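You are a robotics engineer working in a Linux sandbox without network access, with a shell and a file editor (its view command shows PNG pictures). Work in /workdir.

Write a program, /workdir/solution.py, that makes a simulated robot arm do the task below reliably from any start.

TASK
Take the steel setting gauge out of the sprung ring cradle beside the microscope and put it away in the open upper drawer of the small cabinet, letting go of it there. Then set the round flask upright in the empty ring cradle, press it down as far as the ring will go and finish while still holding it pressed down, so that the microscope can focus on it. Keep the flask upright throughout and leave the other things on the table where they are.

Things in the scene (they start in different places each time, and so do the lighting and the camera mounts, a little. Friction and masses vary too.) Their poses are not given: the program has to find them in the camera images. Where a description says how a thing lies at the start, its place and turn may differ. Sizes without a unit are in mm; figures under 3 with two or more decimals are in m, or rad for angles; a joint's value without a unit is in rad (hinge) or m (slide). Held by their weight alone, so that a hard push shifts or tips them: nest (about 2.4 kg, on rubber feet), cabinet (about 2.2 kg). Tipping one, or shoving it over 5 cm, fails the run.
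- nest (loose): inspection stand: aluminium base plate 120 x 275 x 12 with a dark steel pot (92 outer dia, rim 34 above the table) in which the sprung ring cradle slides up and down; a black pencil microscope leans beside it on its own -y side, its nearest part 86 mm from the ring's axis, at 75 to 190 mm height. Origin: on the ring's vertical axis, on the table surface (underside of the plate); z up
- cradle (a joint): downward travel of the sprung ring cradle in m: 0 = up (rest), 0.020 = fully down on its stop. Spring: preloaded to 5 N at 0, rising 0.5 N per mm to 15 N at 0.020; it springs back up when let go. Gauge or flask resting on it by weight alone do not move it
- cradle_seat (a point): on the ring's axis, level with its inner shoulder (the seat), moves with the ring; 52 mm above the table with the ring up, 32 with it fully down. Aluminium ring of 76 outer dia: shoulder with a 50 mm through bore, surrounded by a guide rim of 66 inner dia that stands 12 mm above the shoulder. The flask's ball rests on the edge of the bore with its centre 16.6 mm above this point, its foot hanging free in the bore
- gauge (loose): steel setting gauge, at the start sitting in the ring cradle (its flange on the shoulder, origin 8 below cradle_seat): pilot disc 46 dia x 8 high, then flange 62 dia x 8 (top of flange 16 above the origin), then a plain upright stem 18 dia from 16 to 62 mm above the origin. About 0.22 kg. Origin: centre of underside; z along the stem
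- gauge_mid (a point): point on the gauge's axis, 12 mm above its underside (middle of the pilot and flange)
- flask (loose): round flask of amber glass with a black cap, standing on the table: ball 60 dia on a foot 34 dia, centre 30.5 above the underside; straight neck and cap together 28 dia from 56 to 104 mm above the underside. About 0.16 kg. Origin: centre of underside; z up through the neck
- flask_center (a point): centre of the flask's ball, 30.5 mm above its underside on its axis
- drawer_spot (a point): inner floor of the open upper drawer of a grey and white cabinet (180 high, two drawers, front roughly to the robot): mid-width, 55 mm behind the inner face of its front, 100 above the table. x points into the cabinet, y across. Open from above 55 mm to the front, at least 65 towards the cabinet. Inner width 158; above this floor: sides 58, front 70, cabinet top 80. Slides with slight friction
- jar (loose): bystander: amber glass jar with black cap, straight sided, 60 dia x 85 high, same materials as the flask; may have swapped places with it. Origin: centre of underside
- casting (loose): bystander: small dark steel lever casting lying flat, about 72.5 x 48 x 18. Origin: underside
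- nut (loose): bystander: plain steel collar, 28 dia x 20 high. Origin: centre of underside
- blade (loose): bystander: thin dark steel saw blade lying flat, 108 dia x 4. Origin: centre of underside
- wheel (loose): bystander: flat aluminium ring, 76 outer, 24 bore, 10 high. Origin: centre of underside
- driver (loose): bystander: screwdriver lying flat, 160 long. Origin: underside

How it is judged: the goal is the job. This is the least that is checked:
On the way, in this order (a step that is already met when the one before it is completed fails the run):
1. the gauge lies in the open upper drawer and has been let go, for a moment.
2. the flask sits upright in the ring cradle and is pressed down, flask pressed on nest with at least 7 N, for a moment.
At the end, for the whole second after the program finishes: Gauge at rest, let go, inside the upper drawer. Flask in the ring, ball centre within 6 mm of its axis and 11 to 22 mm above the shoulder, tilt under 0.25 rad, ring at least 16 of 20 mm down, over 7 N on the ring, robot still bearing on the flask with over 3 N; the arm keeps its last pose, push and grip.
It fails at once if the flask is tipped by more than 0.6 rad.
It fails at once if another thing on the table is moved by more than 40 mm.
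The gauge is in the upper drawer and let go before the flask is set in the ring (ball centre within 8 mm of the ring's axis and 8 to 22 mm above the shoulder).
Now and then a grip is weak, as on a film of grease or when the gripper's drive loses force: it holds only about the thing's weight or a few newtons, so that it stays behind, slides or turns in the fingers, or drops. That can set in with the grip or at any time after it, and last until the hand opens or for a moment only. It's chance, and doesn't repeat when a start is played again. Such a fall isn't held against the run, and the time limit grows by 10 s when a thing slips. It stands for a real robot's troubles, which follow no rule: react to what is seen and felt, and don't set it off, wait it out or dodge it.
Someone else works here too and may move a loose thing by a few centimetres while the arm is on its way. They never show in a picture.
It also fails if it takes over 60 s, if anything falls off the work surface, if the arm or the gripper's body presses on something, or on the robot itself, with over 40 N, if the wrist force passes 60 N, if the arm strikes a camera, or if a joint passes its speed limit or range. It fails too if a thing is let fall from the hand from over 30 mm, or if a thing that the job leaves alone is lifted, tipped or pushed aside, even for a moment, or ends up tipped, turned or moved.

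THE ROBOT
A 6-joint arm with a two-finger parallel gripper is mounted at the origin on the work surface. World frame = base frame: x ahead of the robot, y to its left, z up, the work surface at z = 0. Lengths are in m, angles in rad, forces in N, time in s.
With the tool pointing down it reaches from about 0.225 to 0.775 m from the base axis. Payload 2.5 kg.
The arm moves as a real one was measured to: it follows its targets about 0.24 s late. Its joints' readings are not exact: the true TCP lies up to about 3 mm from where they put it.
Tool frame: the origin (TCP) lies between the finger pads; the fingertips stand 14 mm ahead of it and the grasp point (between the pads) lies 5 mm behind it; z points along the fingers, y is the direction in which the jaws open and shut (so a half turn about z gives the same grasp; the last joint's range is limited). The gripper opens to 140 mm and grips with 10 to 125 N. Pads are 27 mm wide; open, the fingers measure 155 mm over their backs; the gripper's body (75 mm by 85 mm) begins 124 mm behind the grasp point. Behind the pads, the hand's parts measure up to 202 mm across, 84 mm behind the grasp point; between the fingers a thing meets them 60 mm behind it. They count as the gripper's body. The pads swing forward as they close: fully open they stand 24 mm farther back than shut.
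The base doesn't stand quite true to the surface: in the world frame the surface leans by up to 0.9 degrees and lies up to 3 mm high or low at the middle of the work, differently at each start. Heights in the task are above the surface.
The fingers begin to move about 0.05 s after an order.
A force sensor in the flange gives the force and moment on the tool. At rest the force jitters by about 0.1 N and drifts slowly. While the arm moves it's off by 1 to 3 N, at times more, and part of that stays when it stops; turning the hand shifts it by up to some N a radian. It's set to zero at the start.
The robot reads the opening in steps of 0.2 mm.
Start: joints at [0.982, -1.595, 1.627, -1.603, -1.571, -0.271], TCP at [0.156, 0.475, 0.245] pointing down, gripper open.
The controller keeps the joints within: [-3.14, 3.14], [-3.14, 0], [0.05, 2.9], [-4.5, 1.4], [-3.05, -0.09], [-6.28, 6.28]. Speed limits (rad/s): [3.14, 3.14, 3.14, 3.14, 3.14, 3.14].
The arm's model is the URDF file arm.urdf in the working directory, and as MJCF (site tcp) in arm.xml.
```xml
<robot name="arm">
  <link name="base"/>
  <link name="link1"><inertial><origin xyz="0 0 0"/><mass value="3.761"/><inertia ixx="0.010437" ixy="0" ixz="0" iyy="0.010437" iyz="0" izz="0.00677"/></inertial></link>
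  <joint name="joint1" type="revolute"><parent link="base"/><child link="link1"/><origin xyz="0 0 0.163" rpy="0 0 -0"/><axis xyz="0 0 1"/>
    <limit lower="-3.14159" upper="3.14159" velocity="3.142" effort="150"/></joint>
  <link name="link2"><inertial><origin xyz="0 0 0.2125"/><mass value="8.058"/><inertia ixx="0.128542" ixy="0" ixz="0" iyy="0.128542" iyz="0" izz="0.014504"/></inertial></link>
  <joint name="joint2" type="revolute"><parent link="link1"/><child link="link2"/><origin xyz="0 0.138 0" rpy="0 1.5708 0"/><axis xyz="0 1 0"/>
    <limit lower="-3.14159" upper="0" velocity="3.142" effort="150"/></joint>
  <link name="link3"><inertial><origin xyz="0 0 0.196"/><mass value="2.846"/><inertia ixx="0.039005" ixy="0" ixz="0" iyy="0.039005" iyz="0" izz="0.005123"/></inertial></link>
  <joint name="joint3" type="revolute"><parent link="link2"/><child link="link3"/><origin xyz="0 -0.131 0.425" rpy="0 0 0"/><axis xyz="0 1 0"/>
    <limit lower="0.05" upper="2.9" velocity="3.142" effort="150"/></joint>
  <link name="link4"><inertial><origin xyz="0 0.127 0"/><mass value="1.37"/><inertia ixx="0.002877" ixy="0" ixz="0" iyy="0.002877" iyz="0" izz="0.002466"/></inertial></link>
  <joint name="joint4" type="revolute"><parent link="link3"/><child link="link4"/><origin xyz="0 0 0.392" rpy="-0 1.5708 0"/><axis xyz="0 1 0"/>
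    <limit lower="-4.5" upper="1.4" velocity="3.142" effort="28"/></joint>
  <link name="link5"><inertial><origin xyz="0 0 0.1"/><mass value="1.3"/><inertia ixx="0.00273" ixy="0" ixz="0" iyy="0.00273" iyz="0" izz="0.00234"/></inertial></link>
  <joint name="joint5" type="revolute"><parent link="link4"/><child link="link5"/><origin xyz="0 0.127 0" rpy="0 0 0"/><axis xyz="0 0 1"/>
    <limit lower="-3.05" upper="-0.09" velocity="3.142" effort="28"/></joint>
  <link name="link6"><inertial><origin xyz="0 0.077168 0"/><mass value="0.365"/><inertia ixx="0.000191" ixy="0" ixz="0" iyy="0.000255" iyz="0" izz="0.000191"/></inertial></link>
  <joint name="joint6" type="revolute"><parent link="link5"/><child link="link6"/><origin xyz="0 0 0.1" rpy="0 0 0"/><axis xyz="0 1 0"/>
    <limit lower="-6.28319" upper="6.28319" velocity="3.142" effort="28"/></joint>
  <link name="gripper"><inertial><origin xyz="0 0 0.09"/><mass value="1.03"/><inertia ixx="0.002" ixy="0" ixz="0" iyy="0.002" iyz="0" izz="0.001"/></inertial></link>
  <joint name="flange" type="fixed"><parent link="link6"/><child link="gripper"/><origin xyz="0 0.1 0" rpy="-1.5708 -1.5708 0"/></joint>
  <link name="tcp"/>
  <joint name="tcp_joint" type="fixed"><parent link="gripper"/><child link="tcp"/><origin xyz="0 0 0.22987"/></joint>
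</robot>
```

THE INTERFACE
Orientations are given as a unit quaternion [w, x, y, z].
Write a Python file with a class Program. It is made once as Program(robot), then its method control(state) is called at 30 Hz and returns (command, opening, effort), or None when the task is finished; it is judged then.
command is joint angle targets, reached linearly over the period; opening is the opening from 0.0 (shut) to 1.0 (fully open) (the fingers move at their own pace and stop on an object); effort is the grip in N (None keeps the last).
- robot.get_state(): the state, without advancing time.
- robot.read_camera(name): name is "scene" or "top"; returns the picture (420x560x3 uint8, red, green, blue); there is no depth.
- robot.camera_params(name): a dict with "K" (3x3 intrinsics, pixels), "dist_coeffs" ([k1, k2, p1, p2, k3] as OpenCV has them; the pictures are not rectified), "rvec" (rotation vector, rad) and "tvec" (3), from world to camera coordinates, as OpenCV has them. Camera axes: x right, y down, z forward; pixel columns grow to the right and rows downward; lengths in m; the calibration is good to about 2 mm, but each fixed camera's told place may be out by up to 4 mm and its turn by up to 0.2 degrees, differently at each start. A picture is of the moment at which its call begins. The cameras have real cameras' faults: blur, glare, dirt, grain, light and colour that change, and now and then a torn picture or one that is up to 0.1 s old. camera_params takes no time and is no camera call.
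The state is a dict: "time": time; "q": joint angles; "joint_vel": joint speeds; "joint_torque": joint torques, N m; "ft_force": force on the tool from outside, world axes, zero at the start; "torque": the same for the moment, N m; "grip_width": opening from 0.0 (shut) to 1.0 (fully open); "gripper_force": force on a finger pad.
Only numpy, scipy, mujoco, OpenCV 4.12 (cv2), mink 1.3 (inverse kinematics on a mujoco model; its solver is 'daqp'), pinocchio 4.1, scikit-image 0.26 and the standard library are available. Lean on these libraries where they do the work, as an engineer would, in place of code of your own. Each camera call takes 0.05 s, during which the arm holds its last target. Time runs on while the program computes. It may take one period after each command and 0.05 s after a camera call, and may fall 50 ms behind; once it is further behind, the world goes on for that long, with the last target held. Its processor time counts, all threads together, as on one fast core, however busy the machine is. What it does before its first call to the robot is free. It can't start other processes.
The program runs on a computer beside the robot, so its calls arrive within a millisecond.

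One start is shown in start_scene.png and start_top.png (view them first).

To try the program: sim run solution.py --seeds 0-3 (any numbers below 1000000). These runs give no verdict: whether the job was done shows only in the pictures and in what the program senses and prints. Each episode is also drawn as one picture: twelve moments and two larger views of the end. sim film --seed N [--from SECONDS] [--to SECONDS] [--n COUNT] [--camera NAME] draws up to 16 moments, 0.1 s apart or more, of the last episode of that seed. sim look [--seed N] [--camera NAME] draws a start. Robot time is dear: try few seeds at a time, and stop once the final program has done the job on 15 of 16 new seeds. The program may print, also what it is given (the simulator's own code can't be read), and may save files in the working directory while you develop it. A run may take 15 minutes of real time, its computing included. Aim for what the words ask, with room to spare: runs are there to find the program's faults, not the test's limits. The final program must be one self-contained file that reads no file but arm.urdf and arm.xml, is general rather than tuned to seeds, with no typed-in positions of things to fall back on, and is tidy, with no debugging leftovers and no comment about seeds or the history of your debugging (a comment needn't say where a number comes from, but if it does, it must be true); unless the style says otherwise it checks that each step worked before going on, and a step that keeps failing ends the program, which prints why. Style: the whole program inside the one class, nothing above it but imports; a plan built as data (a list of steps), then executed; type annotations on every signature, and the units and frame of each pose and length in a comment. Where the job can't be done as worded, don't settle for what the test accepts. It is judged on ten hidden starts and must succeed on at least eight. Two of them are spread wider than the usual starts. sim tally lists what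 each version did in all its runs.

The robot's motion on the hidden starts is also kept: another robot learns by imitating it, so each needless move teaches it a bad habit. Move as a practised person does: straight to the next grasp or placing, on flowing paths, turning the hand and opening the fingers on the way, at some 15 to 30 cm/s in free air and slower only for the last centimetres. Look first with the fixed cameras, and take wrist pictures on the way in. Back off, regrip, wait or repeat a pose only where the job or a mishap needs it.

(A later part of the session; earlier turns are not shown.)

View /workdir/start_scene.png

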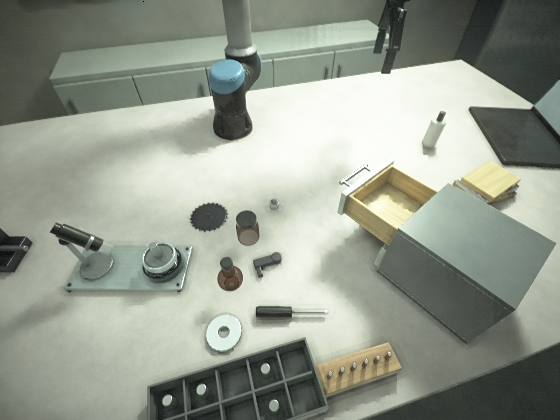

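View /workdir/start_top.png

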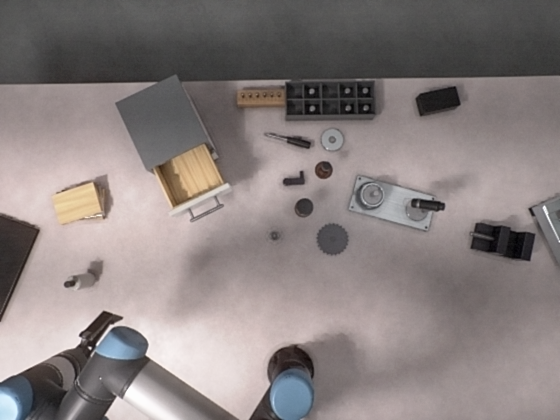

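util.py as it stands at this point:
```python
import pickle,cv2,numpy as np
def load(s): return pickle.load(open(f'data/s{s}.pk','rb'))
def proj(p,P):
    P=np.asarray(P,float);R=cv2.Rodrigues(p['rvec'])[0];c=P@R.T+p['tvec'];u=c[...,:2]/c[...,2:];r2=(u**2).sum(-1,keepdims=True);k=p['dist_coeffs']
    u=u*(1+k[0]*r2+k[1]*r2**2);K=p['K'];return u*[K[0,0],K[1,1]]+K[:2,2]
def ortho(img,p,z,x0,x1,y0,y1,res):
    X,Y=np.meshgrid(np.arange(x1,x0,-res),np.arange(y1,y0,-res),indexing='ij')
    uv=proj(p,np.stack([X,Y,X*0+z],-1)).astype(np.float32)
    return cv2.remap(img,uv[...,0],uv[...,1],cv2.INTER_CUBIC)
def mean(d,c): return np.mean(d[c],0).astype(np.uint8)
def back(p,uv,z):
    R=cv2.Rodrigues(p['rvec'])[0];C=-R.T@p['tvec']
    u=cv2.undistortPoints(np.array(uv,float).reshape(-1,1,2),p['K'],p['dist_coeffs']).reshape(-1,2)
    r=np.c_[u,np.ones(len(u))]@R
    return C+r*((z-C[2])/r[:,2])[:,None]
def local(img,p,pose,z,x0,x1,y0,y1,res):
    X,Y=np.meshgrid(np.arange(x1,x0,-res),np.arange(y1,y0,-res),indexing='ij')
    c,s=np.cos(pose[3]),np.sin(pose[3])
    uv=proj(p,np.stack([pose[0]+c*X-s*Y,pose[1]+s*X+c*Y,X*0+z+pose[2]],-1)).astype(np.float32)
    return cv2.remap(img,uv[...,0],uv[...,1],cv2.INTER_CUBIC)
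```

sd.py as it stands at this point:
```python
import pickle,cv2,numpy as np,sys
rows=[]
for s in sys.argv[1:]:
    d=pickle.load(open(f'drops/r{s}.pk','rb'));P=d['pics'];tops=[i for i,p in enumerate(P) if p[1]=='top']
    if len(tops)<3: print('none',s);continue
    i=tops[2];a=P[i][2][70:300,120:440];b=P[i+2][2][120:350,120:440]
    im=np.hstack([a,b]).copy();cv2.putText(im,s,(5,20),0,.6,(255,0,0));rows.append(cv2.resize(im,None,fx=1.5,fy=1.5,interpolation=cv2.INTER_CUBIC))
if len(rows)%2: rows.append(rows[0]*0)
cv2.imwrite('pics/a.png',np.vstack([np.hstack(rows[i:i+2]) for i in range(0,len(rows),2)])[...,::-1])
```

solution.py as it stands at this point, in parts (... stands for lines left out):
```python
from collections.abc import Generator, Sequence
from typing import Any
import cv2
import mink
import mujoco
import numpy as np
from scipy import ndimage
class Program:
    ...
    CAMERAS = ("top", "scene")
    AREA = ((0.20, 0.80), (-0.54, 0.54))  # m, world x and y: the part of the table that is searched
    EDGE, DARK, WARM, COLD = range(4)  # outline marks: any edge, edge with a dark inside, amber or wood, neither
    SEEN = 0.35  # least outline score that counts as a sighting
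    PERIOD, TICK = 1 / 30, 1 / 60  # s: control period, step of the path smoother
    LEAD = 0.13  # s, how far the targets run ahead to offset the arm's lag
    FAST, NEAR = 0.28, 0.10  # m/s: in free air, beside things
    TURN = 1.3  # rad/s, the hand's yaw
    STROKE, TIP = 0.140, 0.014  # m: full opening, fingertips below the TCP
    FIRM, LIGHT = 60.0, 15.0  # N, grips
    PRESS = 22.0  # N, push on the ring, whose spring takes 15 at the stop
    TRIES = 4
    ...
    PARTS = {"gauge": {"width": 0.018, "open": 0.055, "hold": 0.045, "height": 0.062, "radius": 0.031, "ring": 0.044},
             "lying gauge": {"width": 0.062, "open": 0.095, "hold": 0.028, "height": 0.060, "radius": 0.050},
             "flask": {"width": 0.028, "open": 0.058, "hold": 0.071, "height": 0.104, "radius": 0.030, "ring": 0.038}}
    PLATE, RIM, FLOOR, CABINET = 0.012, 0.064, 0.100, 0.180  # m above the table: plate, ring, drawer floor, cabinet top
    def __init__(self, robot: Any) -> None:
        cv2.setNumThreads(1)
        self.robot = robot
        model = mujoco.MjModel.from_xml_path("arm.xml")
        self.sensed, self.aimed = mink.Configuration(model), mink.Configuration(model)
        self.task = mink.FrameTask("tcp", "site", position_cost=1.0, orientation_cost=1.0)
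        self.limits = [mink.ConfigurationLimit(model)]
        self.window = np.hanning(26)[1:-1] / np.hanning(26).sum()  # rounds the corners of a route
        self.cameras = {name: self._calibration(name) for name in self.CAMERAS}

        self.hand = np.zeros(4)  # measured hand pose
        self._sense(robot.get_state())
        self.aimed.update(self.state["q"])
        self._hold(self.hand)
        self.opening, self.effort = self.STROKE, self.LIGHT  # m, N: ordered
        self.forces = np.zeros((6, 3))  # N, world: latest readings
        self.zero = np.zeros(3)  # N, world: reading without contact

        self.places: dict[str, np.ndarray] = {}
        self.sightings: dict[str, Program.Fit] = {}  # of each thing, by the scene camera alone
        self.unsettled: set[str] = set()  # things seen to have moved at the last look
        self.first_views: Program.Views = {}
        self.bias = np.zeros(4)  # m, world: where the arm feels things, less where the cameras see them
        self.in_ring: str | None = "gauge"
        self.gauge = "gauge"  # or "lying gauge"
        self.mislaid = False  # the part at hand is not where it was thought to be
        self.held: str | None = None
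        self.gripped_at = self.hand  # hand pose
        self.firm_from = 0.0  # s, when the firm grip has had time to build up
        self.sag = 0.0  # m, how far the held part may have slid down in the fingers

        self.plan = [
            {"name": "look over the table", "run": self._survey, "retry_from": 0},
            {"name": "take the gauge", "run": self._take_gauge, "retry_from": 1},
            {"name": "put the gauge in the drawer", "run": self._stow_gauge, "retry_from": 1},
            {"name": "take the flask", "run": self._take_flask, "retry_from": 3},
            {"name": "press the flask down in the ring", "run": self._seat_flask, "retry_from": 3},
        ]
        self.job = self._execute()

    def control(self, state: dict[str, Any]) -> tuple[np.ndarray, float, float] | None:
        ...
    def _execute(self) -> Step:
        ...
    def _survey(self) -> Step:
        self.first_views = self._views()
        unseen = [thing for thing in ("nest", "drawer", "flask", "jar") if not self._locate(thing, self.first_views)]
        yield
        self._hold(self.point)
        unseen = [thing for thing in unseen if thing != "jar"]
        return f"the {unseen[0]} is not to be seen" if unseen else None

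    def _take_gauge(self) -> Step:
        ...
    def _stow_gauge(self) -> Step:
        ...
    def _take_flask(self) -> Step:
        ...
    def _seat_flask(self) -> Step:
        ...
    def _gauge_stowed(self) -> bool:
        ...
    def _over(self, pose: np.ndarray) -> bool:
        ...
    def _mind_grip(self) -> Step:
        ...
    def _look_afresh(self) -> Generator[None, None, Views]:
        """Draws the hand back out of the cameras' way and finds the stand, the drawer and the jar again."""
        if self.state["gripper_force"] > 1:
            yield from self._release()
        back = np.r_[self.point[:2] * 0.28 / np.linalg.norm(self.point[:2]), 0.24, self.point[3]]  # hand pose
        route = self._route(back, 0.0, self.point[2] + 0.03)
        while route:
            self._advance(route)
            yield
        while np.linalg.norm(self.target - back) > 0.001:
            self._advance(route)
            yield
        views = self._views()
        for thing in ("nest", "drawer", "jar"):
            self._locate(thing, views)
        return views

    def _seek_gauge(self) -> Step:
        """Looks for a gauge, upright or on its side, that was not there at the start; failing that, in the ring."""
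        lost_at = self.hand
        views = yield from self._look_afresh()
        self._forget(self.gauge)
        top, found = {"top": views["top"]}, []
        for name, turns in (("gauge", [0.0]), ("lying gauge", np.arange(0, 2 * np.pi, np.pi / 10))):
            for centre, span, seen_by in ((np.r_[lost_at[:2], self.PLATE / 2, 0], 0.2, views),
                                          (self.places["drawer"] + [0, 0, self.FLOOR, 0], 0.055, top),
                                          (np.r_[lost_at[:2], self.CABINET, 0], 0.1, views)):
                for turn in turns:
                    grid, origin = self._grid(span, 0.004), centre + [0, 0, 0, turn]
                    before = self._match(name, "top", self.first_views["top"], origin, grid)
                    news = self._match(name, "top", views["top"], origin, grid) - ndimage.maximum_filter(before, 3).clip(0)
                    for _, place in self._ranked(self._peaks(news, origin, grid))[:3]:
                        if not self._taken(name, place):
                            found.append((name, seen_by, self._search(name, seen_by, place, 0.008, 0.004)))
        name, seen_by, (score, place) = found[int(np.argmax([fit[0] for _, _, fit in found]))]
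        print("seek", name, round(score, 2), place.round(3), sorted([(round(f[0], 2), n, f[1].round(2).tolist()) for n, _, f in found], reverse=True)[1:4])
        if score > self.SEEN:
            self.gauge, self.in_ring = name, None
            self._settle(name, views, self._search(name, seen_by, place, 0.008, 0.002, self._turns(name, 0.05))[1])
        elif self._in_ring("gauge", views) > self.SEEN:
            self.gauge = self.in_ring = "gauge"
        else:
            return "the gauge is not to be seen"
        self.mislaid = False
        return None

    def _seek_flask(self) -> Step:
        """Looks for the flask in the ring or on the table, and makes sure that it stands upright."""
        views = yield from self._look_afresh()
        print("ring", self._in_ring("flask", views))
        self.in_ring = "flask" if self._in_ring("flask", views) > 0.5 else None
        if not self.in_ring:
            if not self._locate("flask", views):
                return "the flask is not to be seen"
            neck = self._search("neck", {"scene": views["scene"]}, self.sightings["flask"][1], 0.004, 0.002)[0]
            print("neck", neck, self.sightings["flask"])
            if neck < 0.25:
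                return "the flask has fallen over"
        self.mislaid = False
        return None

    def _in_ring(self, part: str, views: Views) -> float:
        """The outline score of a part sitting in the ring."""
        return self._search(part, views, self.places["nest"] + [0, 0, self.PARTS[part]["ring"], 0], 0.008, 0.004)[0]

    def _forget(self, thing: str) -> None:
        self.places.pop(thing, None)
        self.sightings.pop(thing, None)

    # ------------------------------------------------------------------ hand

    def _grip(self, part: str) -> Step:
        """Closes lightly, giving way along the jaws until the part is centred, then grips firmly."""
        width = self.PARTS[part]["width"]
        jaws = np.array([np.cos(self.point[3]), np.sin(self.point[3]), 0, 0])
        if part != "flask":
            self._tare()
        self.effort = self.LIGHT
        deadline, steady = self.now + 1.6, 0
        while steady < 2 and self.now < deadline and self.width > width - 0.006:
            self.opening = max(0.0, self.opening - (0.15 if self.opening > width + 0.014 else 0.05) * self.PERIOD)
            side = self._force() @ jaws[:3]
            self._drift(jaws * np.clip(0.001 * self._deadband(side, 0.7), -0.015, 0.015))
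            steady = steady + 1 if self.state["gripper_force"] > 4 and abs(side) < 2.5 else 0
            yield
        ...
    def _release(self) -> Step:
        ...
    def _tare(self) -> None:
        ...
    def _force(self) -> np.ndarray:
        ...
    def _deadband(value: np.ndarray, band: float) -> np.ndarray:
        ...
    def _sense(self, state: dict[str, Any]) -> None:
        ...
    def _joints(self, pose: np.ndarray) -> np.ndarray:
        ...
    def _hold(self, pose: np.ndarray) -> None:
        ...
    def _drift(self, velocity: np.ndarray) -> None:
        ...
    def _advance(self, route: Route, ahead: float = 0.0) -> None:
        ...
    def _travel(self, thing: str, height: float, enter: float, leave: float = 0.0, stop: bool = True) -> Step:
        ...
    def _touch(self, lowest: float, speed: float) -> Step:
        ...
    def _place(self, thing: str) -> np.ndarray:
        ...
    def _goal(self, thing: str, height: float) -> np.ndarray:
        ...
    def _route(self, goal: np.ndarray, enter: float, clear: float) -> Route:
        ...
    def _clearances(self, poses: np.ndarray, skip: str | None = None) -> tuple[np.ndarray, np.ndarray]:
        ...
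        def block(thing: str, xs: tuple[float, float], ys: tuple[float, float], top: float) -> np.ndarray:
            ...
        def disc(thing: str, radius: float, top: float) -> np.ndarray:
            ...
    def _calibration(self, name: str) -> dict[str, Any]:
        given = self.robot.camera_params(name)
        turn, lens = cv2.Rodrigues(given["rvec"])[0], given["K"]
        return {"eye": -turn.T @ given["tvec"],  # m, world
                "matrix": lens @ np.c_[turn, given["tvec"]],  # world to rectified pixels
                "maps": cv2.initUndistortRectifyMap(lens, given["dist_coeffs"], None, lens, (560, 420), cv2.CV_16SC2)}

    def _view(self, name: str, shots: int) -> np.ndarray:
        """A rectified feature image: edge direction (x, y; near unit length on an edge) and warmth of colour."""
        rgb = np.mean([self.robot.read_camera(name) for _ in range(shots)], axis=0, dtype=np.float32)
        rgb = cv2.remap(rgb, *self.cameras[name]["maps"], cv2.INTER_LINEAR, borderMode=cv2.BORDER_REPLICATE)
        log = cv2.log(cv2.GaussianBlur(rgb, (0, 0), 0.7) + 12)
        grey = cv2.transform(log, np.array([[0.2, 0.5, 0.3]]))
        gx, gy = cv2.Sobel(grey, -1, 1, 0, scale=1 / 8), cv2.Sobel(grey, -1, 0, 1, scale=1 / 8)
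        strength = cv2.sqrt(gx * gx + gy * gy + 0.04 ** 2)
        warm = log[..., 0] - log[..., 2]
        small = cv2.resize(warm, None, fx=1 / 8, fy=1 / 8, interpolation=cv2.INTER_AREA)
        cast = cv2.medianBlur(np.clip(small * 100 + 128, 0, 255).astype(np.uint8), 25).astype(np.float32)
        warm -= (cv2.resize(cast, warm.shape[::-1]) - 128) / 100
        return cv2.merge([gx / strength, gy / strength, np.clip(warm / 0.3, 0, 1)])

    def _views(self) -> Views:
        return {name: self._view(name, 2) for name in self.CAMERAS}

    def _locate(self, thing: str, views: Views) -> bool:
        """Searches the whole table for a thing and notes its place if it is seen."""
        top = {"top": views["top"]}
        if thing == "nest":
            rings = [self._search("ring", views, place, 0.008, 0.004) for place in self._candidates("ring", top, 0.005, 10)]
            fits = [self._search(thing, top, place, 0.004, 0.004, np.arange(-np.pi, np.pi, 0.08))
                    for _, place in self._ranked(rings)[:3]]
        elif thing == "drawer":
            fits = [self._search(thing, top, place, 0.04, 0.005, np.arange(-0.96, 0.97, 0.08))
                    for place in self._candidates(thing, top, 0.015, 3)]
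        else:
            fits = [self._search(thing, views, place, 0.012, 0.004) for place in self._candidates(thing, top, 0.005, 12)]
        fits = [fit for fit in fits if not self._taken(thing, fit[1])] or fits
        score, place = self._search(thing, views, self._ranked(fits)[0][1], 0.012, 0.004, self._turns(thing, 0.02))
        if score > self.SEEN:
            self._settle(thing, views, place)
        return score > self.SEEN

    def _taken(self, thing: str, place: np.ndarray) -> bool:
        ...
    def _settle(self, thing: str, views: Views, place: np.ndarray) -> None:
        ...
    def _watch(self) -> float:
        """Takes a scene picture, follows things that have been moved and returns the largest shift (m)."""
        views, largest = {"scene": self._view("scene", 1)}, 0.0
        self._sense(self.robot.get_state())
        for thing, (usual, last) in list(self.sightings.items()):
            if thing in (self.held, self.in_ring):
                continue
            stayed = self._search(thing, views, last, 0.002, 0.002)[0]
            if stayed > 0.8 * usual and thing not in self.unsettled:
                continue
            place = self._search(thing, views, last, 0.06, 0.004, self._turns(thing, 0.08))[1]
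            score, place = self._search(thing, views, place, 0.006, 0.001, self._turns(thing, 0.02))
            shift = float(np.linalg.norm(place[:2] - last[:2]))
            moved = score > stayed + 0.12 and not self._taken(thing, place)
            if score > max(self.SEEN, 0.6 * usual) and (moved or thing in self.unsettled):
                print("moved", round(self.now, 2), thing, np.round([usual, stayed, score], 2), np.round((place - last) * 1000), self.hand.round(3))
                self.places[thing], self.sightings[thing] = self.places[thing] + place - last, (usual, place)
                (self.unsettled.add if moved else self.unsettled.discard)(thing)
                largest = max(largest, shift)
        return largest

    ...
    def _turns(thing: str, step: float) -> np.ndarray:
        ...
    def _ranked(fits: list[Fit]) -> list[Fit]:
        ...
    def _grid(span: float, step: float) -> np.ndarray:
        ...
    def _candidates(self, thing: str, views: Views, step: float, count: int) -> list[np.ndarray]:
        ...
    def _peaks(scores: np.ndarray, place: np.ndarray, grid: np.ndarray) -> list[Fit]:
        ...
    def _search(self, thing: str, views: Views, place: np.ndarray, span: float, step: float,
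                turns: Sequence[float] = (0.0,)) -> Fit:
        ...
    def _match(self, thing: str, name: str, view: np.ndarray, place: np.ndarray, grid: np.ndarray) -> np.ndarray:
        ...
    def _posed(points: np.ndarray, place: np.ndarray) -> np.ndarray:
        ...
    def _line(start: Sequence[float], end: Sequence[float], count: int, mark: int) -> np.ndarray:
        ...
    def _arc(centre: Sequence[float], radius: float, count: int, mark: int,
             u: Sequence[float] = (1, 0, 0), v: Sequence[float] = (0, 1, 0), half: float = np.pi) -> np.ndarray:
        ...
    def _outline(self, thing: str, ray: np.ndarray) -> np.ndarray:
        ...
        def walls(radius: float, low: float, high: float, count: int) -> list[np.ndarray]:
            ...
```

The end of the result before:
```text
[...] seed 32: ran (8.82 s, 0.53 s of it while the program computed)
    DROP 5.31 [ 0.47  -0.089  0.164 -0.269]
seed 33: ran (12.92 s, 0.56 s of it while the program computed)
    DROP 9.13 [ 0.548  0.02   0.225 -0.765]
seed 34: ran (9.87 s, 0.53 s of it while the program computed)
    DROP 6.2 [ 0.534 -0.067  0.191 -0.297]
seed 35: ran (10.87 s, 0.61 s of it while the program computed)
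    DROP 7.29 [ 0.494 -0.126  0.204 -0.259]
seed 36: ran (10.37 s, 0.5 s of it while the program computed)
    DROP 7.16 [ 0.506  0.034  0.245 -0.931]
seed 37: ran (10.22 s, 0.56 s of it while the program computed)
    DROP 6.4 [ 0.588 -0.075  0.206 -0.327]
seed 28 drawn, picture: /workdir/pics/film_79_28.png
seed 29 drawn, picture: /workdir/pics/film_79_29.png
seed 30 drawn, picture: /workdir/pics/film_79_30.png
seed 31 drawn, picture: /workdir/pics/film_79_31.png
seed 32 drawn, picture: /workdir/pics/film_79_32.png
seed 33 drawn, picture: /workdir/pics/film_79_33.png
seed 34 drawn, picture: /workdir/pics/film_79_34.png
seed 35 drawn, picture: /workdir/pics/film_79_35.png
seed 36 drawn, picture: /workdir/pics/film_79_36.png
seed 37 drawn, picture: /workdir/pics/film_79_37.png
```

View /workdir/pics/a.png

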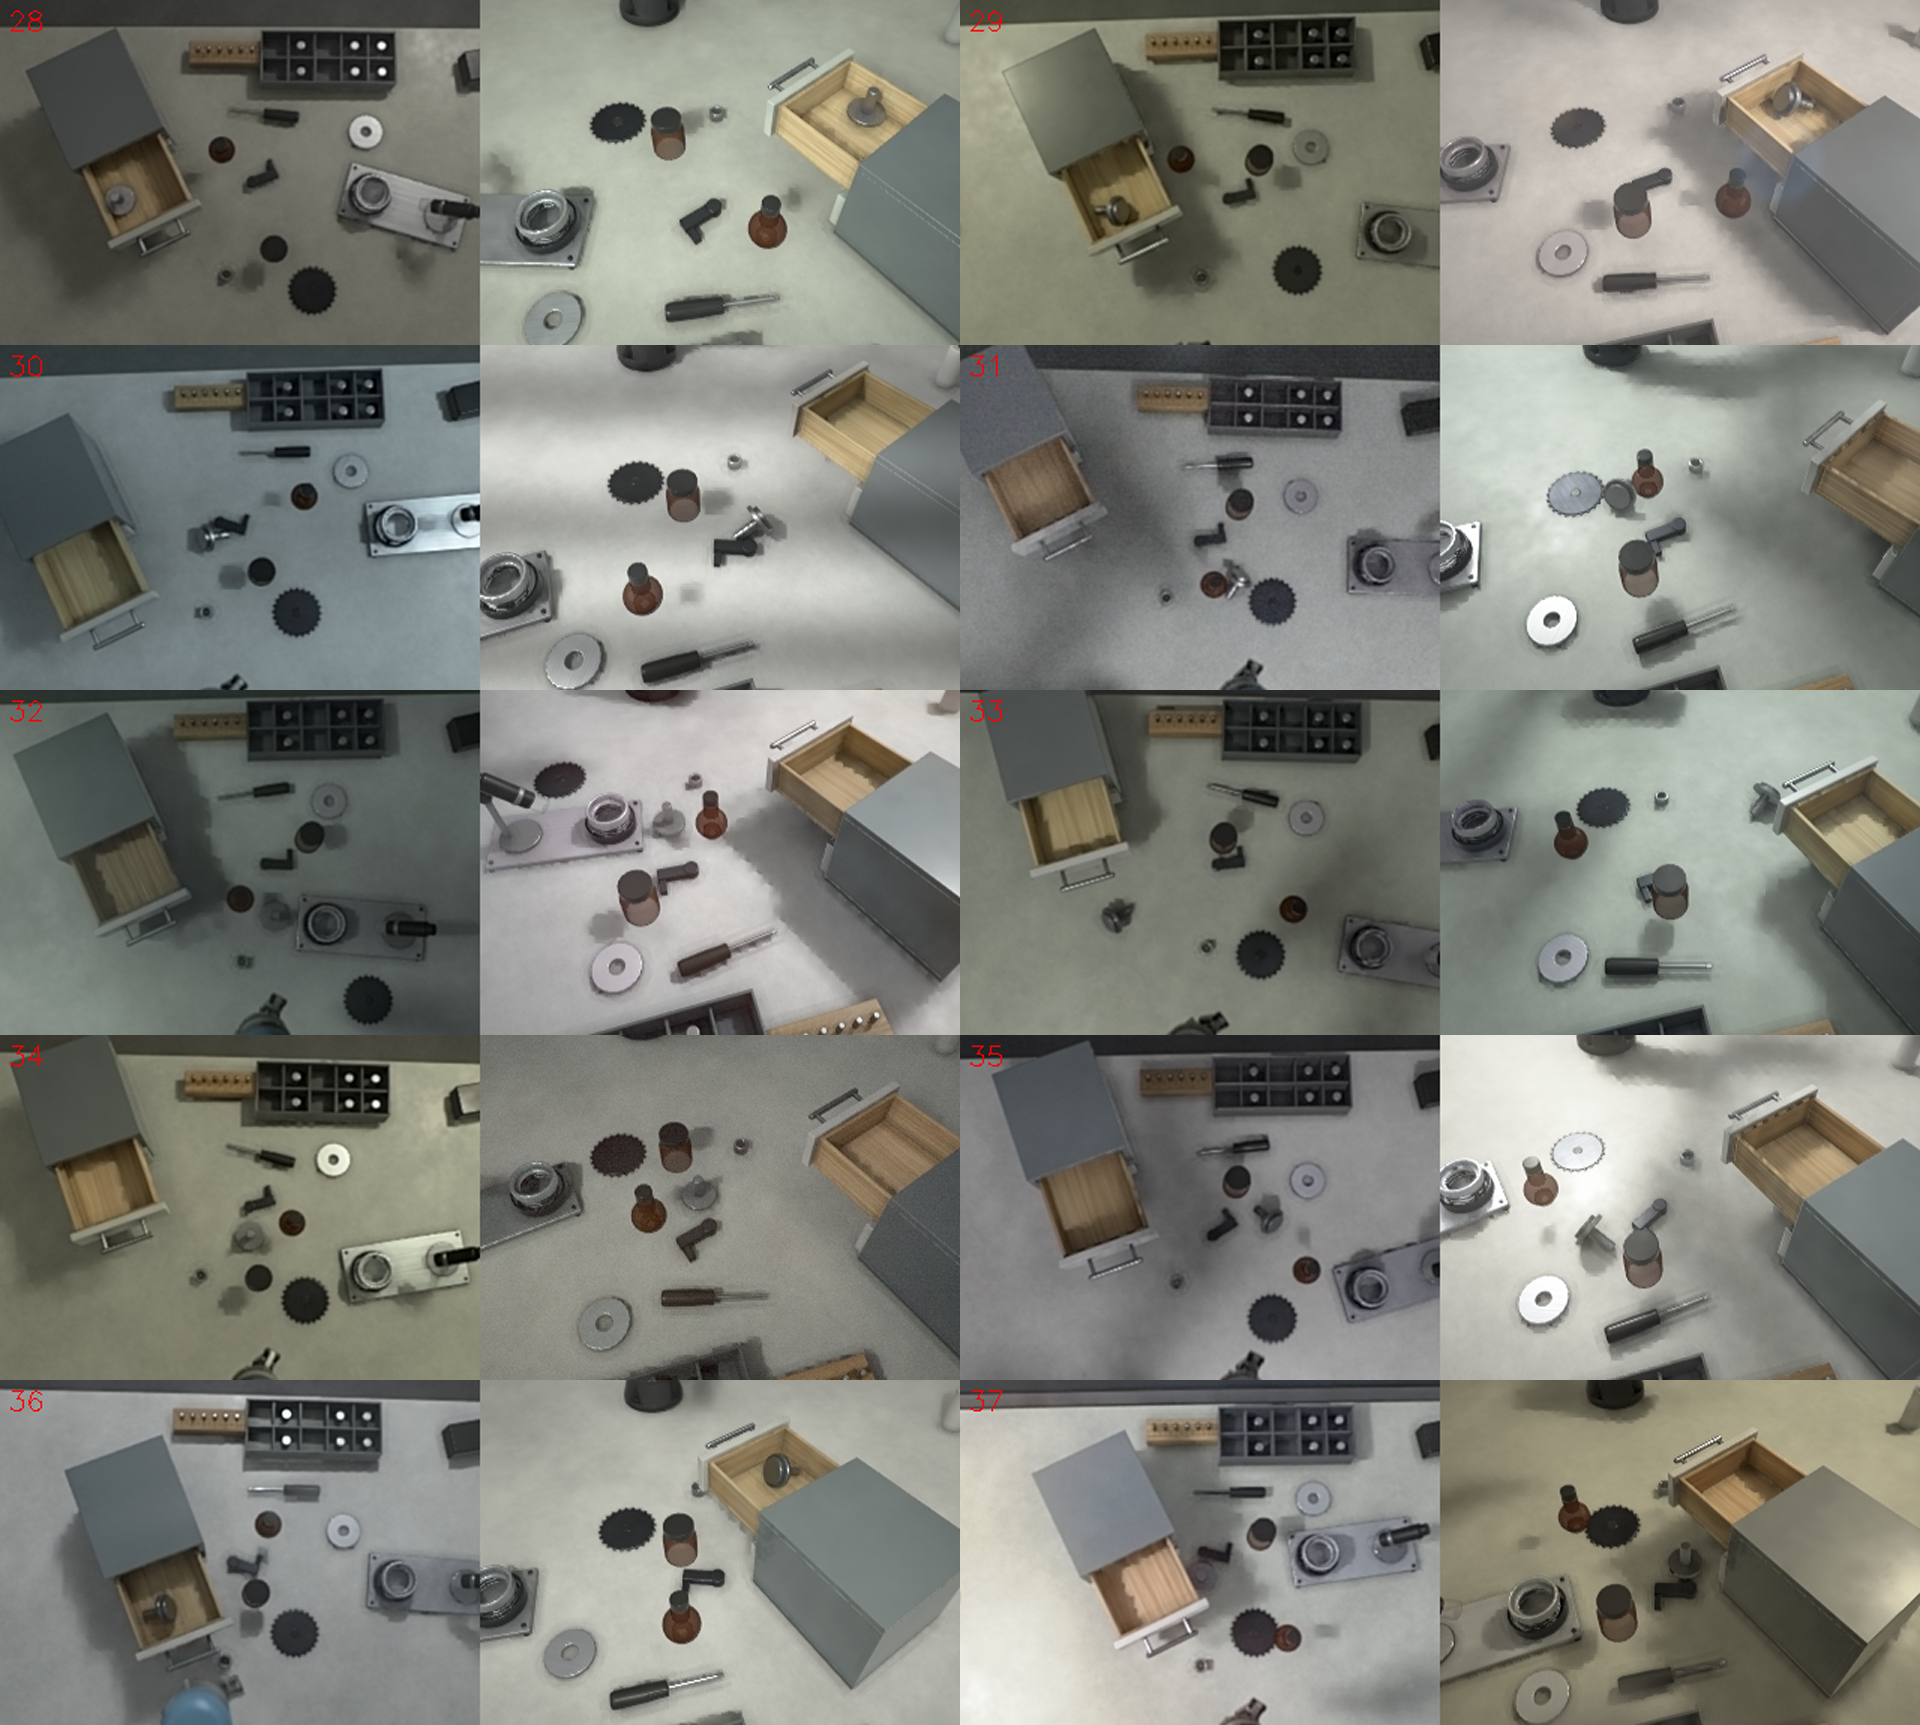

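```bash
cd /workdir; python - <<'E'
s=open('solution.py').read()
def rep(a,b):
    global s
    assert s.count(a)==1,a
    s=s.replace(a,b)
def between(a,b,new): rep(s[s.index(a):s.index(b)],new)
between('    def _view(self','    def _locate','''    def _picture(self, name: str, shots: int) -> np.ndarray:
        """The mean of some shots, rectified, in log brightness."""
        rgb = np.mean([self.robot.read_camera(name) for _ in range(shots)], axis=0, dtype=np.float32)
        rgb = cv2.remap(rgb, *self.cameras[name]["maps"], cv2.INTER_LINEAR, borderMode=cv2.BORDER_REPLICATE)
        return cv2.log(cv2.GaussianBlur(rgb, (0, 0), 0.7) + 12)

    @staticmethod
    def _view(picture: np.ndarray, faint: float = 0.04) -> np.ndarray:
        """A feature image: edge direction (x, y; near unit length where steeper than faint) and warmth of colour."""
        grey = cv2.transform(picture, np.array([[0.2, 0.5, 0.3]]))
        gx, gy = cv2.Sobel(grey, -1, 1, 0, scale=1 / 8), cv2.Sobel(grey, -1, 0, 1, scale=1 / 8)
        strength = cv2.sqrt(gx * gx + gy * gy + faint ** 2)
        warm = picture[..., 0] - picture[..., 2]
        small = cv2.resize(warm, None, fx=1 / 8, fy=1 / 8, interpolation=cv2.INTER_AREA)
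        cast = cv2.medianBlur(np.clip(small * 100 + 128, 0, 255).astype(np.uint8), 25).astype(np.float32)
        warm -= (cv2.resize(cast, warm.shape[::-1]) - 128) / 100
        return cv2.merge([gx / strength, gy / strength, np.clip(warm / 0.3, 0, 1)])

    def _views(self) -> Views:
        self.pictures = {name: self._picture(name, 2) for name in self.CAMERAS}
        return {name: self._view(picture) for name, picture in self.pictures.items()}

''')
rep('{"scene": self._view("scene", 1)}','{"scene": self._view(self._picture("scene", 1))}')
rep('''        self.first_views = self._views()
        unseen = [thing for thing in ("nest", "drawer", "flask", "jar") if not self._locate(thing, self.first_views)]
''','''        views = self._views()
        self.first_pictures = self.pictures
        unseen = [thing for thing in ("nest", "drawer", "flask", "jar") if not self._locate(thing, views)]
''')
rep('''        self.first_views: Program.Views = {}
''','''        self.pictures: dict[str, np.ndarray] = {}  # by camera name, of the latest look with both
        self.first_pictures = self.pictures
''')
between('''        lost_at = self.hand
''','''    def _seek_flask''','''        views = yield from self._look_afresh()
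        self._forget(self.gauge)
        self._locate("flask", views)
        changes = {name: self._view(picture - self.first_pictures[name], 0.025) for name, picture in self.pictures.items()}
        name, (score, place) = self._new_gauge(changes)
        print("seek", name, round(score, 2), place.round(3))
        if score > self.SEEN:
            self.gauge, self.in_ring = name, None
            self._settle(name, changes, place)
            del self.sightings[name]
        elif self._in_ring("gauge", views) > self.SEEN:
            self.gauge = self.in_ring = "gauge"
        else:
            return "the gauge is not to be seen"
        self.mislaid = False
        return None

    def _new_gauge(self, changes: Views) -> tuple[str, Fit]:
        """The best fit of a gauge, upright or lying, to what has changed on the table or in the drawer."""
        drawer, spots, found = self.places["drawer"], [], []
        for centre, span, count in ((np.r_[np.mean(self.AREA, axis=1), 0, 0], 0.42, 4), (drawer + [0, 0, self.FLOOR, 0], 0.07, 1)):
            grid = self._grid(span, 0.006)
            points = centre[:3] + np.dstack([grid, np.full(grid.shape[:2], 0.025)])
            stir = 1.0
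            for name, view in changes.items():
                pixels = cv2.perspectiveTransform(points, np.vstack([self.cameras[name]["matrix"][:3]]))
                busy = cv2.GaussianBlur(view[..., 0] ** 2 + view[..., 1] ** 2, (0, 0), 5)
                stir = stir * cv2.remap(busy, pixels.astype(np.float32), None, cv2.INTER_LINEAR)
            peaks = [place for _, place in self._ranked(self._peaks(stir, centre, grid)) if not self._taken("gauge", place)]
            spots += peaks[:count]
        for spot in spots:
            for name, turns in (("gauge", [0.0]), ("lying gauge", np.arange(0, 2 * np.pi, np.pi / 12))):
                place = self._search(name, changes, spot, 0.033, 0.003, turns)[1]
                found.append((name, self._search(name, changes, place, 0.006, 0.003, self._turns(name, 0.06))))
        self.found = found
        return found[int(np.argmax([score for _, (score, _) in found]))]

''')
open('solution.py','w').write(s)
E
cat > off.py <<'E'
from util import *
import solution,sys,time
class R:
    def __init__(s,params): s.p=params;s.q={}
    def camera_params(s,n): return s.p[n]
    def get_state(s): return dict(time=0.,q=np.array([0.982,-1.595,1.627,-1.603,-1.571,-0.271]),grip_width=1.,gripper_force=0.,ft_force=np.zeros(3))
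    def read_camera(s,n): return s.q[n].pop(0)
def overlay(P,raw,params,th,pp,c,size=200,pad=30):
    ray=P._posed(P.cameras[c]['eye']-pp[:3],-pp*[0,0,0,1]);m=P._outline(th,ray/np.linalg.norm(ray))
    uv=proj(params[c],P._posed(m[:,:3],pp));ce=(uv.max(0)+uv.min(0))/2;k=size/(np.ptp(uv,axis=0).max()+pad)
    M=np.array([[k,0,size/2-k*ce[0]],[0,k,size/2-k*ce[1]]]);im=cv2.warpAffine(raw,M,(size,size),flags=cv2.INTER_CUBIC)
    for u in uv: cv2.circle(im,tuple(np.round(M@np.r_[u,1]).astype(int).tolist()),1,(0,255,0),-1)
    return im
if __name__=='__main__':
  tiles=[]
  for s in range(25,38):
    d=pickle.load(open(f'drops/r{s}.pk','rb'));pics=d['pics'];i=[i for i,p in enumerate(pics) if p[1]=='top'][2]
    r=R(d['params']);r.q={c:[p[2] for p in pics[:4]+pics[i:i+4] if p[1]==c] for c in('top','scene')}
    P=solution.Program(r);list(P._survey())
    def la():
        v=P._views()
        for t in("nest","drawer","jar"):P._locate(t,v)
        return v
        yield
    P._look_afresh=la;t=time.time();print(s,end=' ');list(P._seek_gauge())
    F=sorted(getattr(P,'found',[]),key=lambda f:-f[1][0]);print('    ',round(time.time()-t,2),P.in_ring,[(n[0],round(f[0],2),f[1][:3].round(2).tolist()) for n,f in F[1:4]])
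    pp=P._place(P.gauge)
    tiles.append(np.hstack([overlay(P,pics[i+k][2],d['params'],P.gauge,pp,c) for k,c in((0,'top'),(2,'scene'))]))
  tiles+=[tiles[0]*0]*3
  cv2.imwrite('pics/a.png',np.vstack([np.hstack(tiles[4*i:4*i+4]) for i in range(4)])[...,::-1])
E
OMP_NUM_THREADS=1 python off.py
```

View /workdir/pics/a.png

```text
25 seek gauge 0.5 [ 0.569 -0.186  0.     0.   ]
     0.52 None [('l', 0.44, [0.59, -0.19, 0.0]), ('l', 0.41, [0.08, 0.08, 0.0]), ('g', 0.35, [0.07, 0.09, 0.0])]
26 seek gauge 0.51 [ 0.782 -0.015  0.     0.   ]
     0.51 None [('l', 0.45, [0.8, -0.01, 0.0]), ('g', 0.37, [0.15, 0.16, 0.0]), ('l', 0.36, [0.17, 0.2, 0.0])]
27 seek gauge 0.6 [0.489 0.311 0.1   0.344]
     0.49 None [('g', 0.4, [0.5, 0.34, 0.0]), ('l', 0.38, [0.51, 0.3, 0.1]), ('l', 0.33, [0.38, 0.39, 0.0])]
28 seek gauge 0.54 [0.556 0.293 0.1   0.469]
     0.47 None [('l', 0.5, [0.57, 0.27, 0.1]), ('l', 0.37, [0.5, 0.33, 0.0]), ('g', 0.35, [0.49, 0.34, 0.0])]
29 seek gauge 0.51 [0.526 0.201 0.1   0.428]
     0.51 None [('l', 0.47, [0.51, 0.19, 0.1]), ('l', 0.4, [0.46, 0.23, 0.0]), ('g', 0.34, [0.44, 0.24, 0.0])]
30 seek lying gauge 0.42 [0.578 0.108 0.    5.7  ]
     0.52 None [('g', 0.38, [0.58, 0.11, 0.0]), ('l', 0.33, [0.08, 0.14, 0.0]), ('l', 0.32, [0.08, 0.08, 0.0])]
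31 seek lying gauge 0.4 [0.044 0.069 0.    4.832]
     0.53 None [('l', 0.37, [0.11, 0.15, 0.0]), ('g', 0.36, [0.04, -0.03, 0.0]), ('l', 0.35, [0.06, -0.04, 0.0])]
32 seek gauge 0.5 [ 0.47  -0.048  0.     0.   ]
     0.5 None [('l', 0.43, [0.1, 0.07, 0.0]), ('l', 0.43, [0.49, -0.05, 0.0]), ('g', 0.34, [0.07, 0.04, 0.0])]
33 seek gauge 0.49 [0.47  0.219 0.    0.   ]
     0.5 None [('l', 0.42, [0.49, 0.2, 0.0]), ('l', 0.36, [0.07, 0.14, 0.0]), ('l', 0.35, [0.14, 0.09, 0.0])]
34 seek gauge 0.48 [0.554 0.003 0.    0.   ]
     0.52 None [('l', 0.47, [0.57, 0.0, 0.0]), ('l', 0.37, [0.05, 0.03, 0.0]), ('g', 0.31, [0.04, 0.04, 0.0])]
35 seek gauge 0.52 [ 0.614 -0.111  0.     0.   ]
     0.52 None [('l', 0.48, [0.58, -0.12, 0.0]), ('l', 0.39, [0.59, -0.03, 0.0]), ('l', 0.39, [0.05, 0.07, 0.0])]
36 seek lying gauge 0.61 [0.474 0.153 0.1   1.818]
     0.52 None [('g', 0.47, [0.47, 0.17, 0.1]), ('l', 0.38, [0.39, 0.2, 0.0]), ('l', 0.35, [0.07, 0.04, 0.0])]
37 seek gauge 0.58 [0.581 0.042 0.    0.   ]
     0.53 None [('g', 0.48, [0.58, 0.04, 0.0]), ('l', 0.47, [0.6, 0.04, 0.0]), ('l', 0.43, [0.48, -0.09, 0.0])]
```

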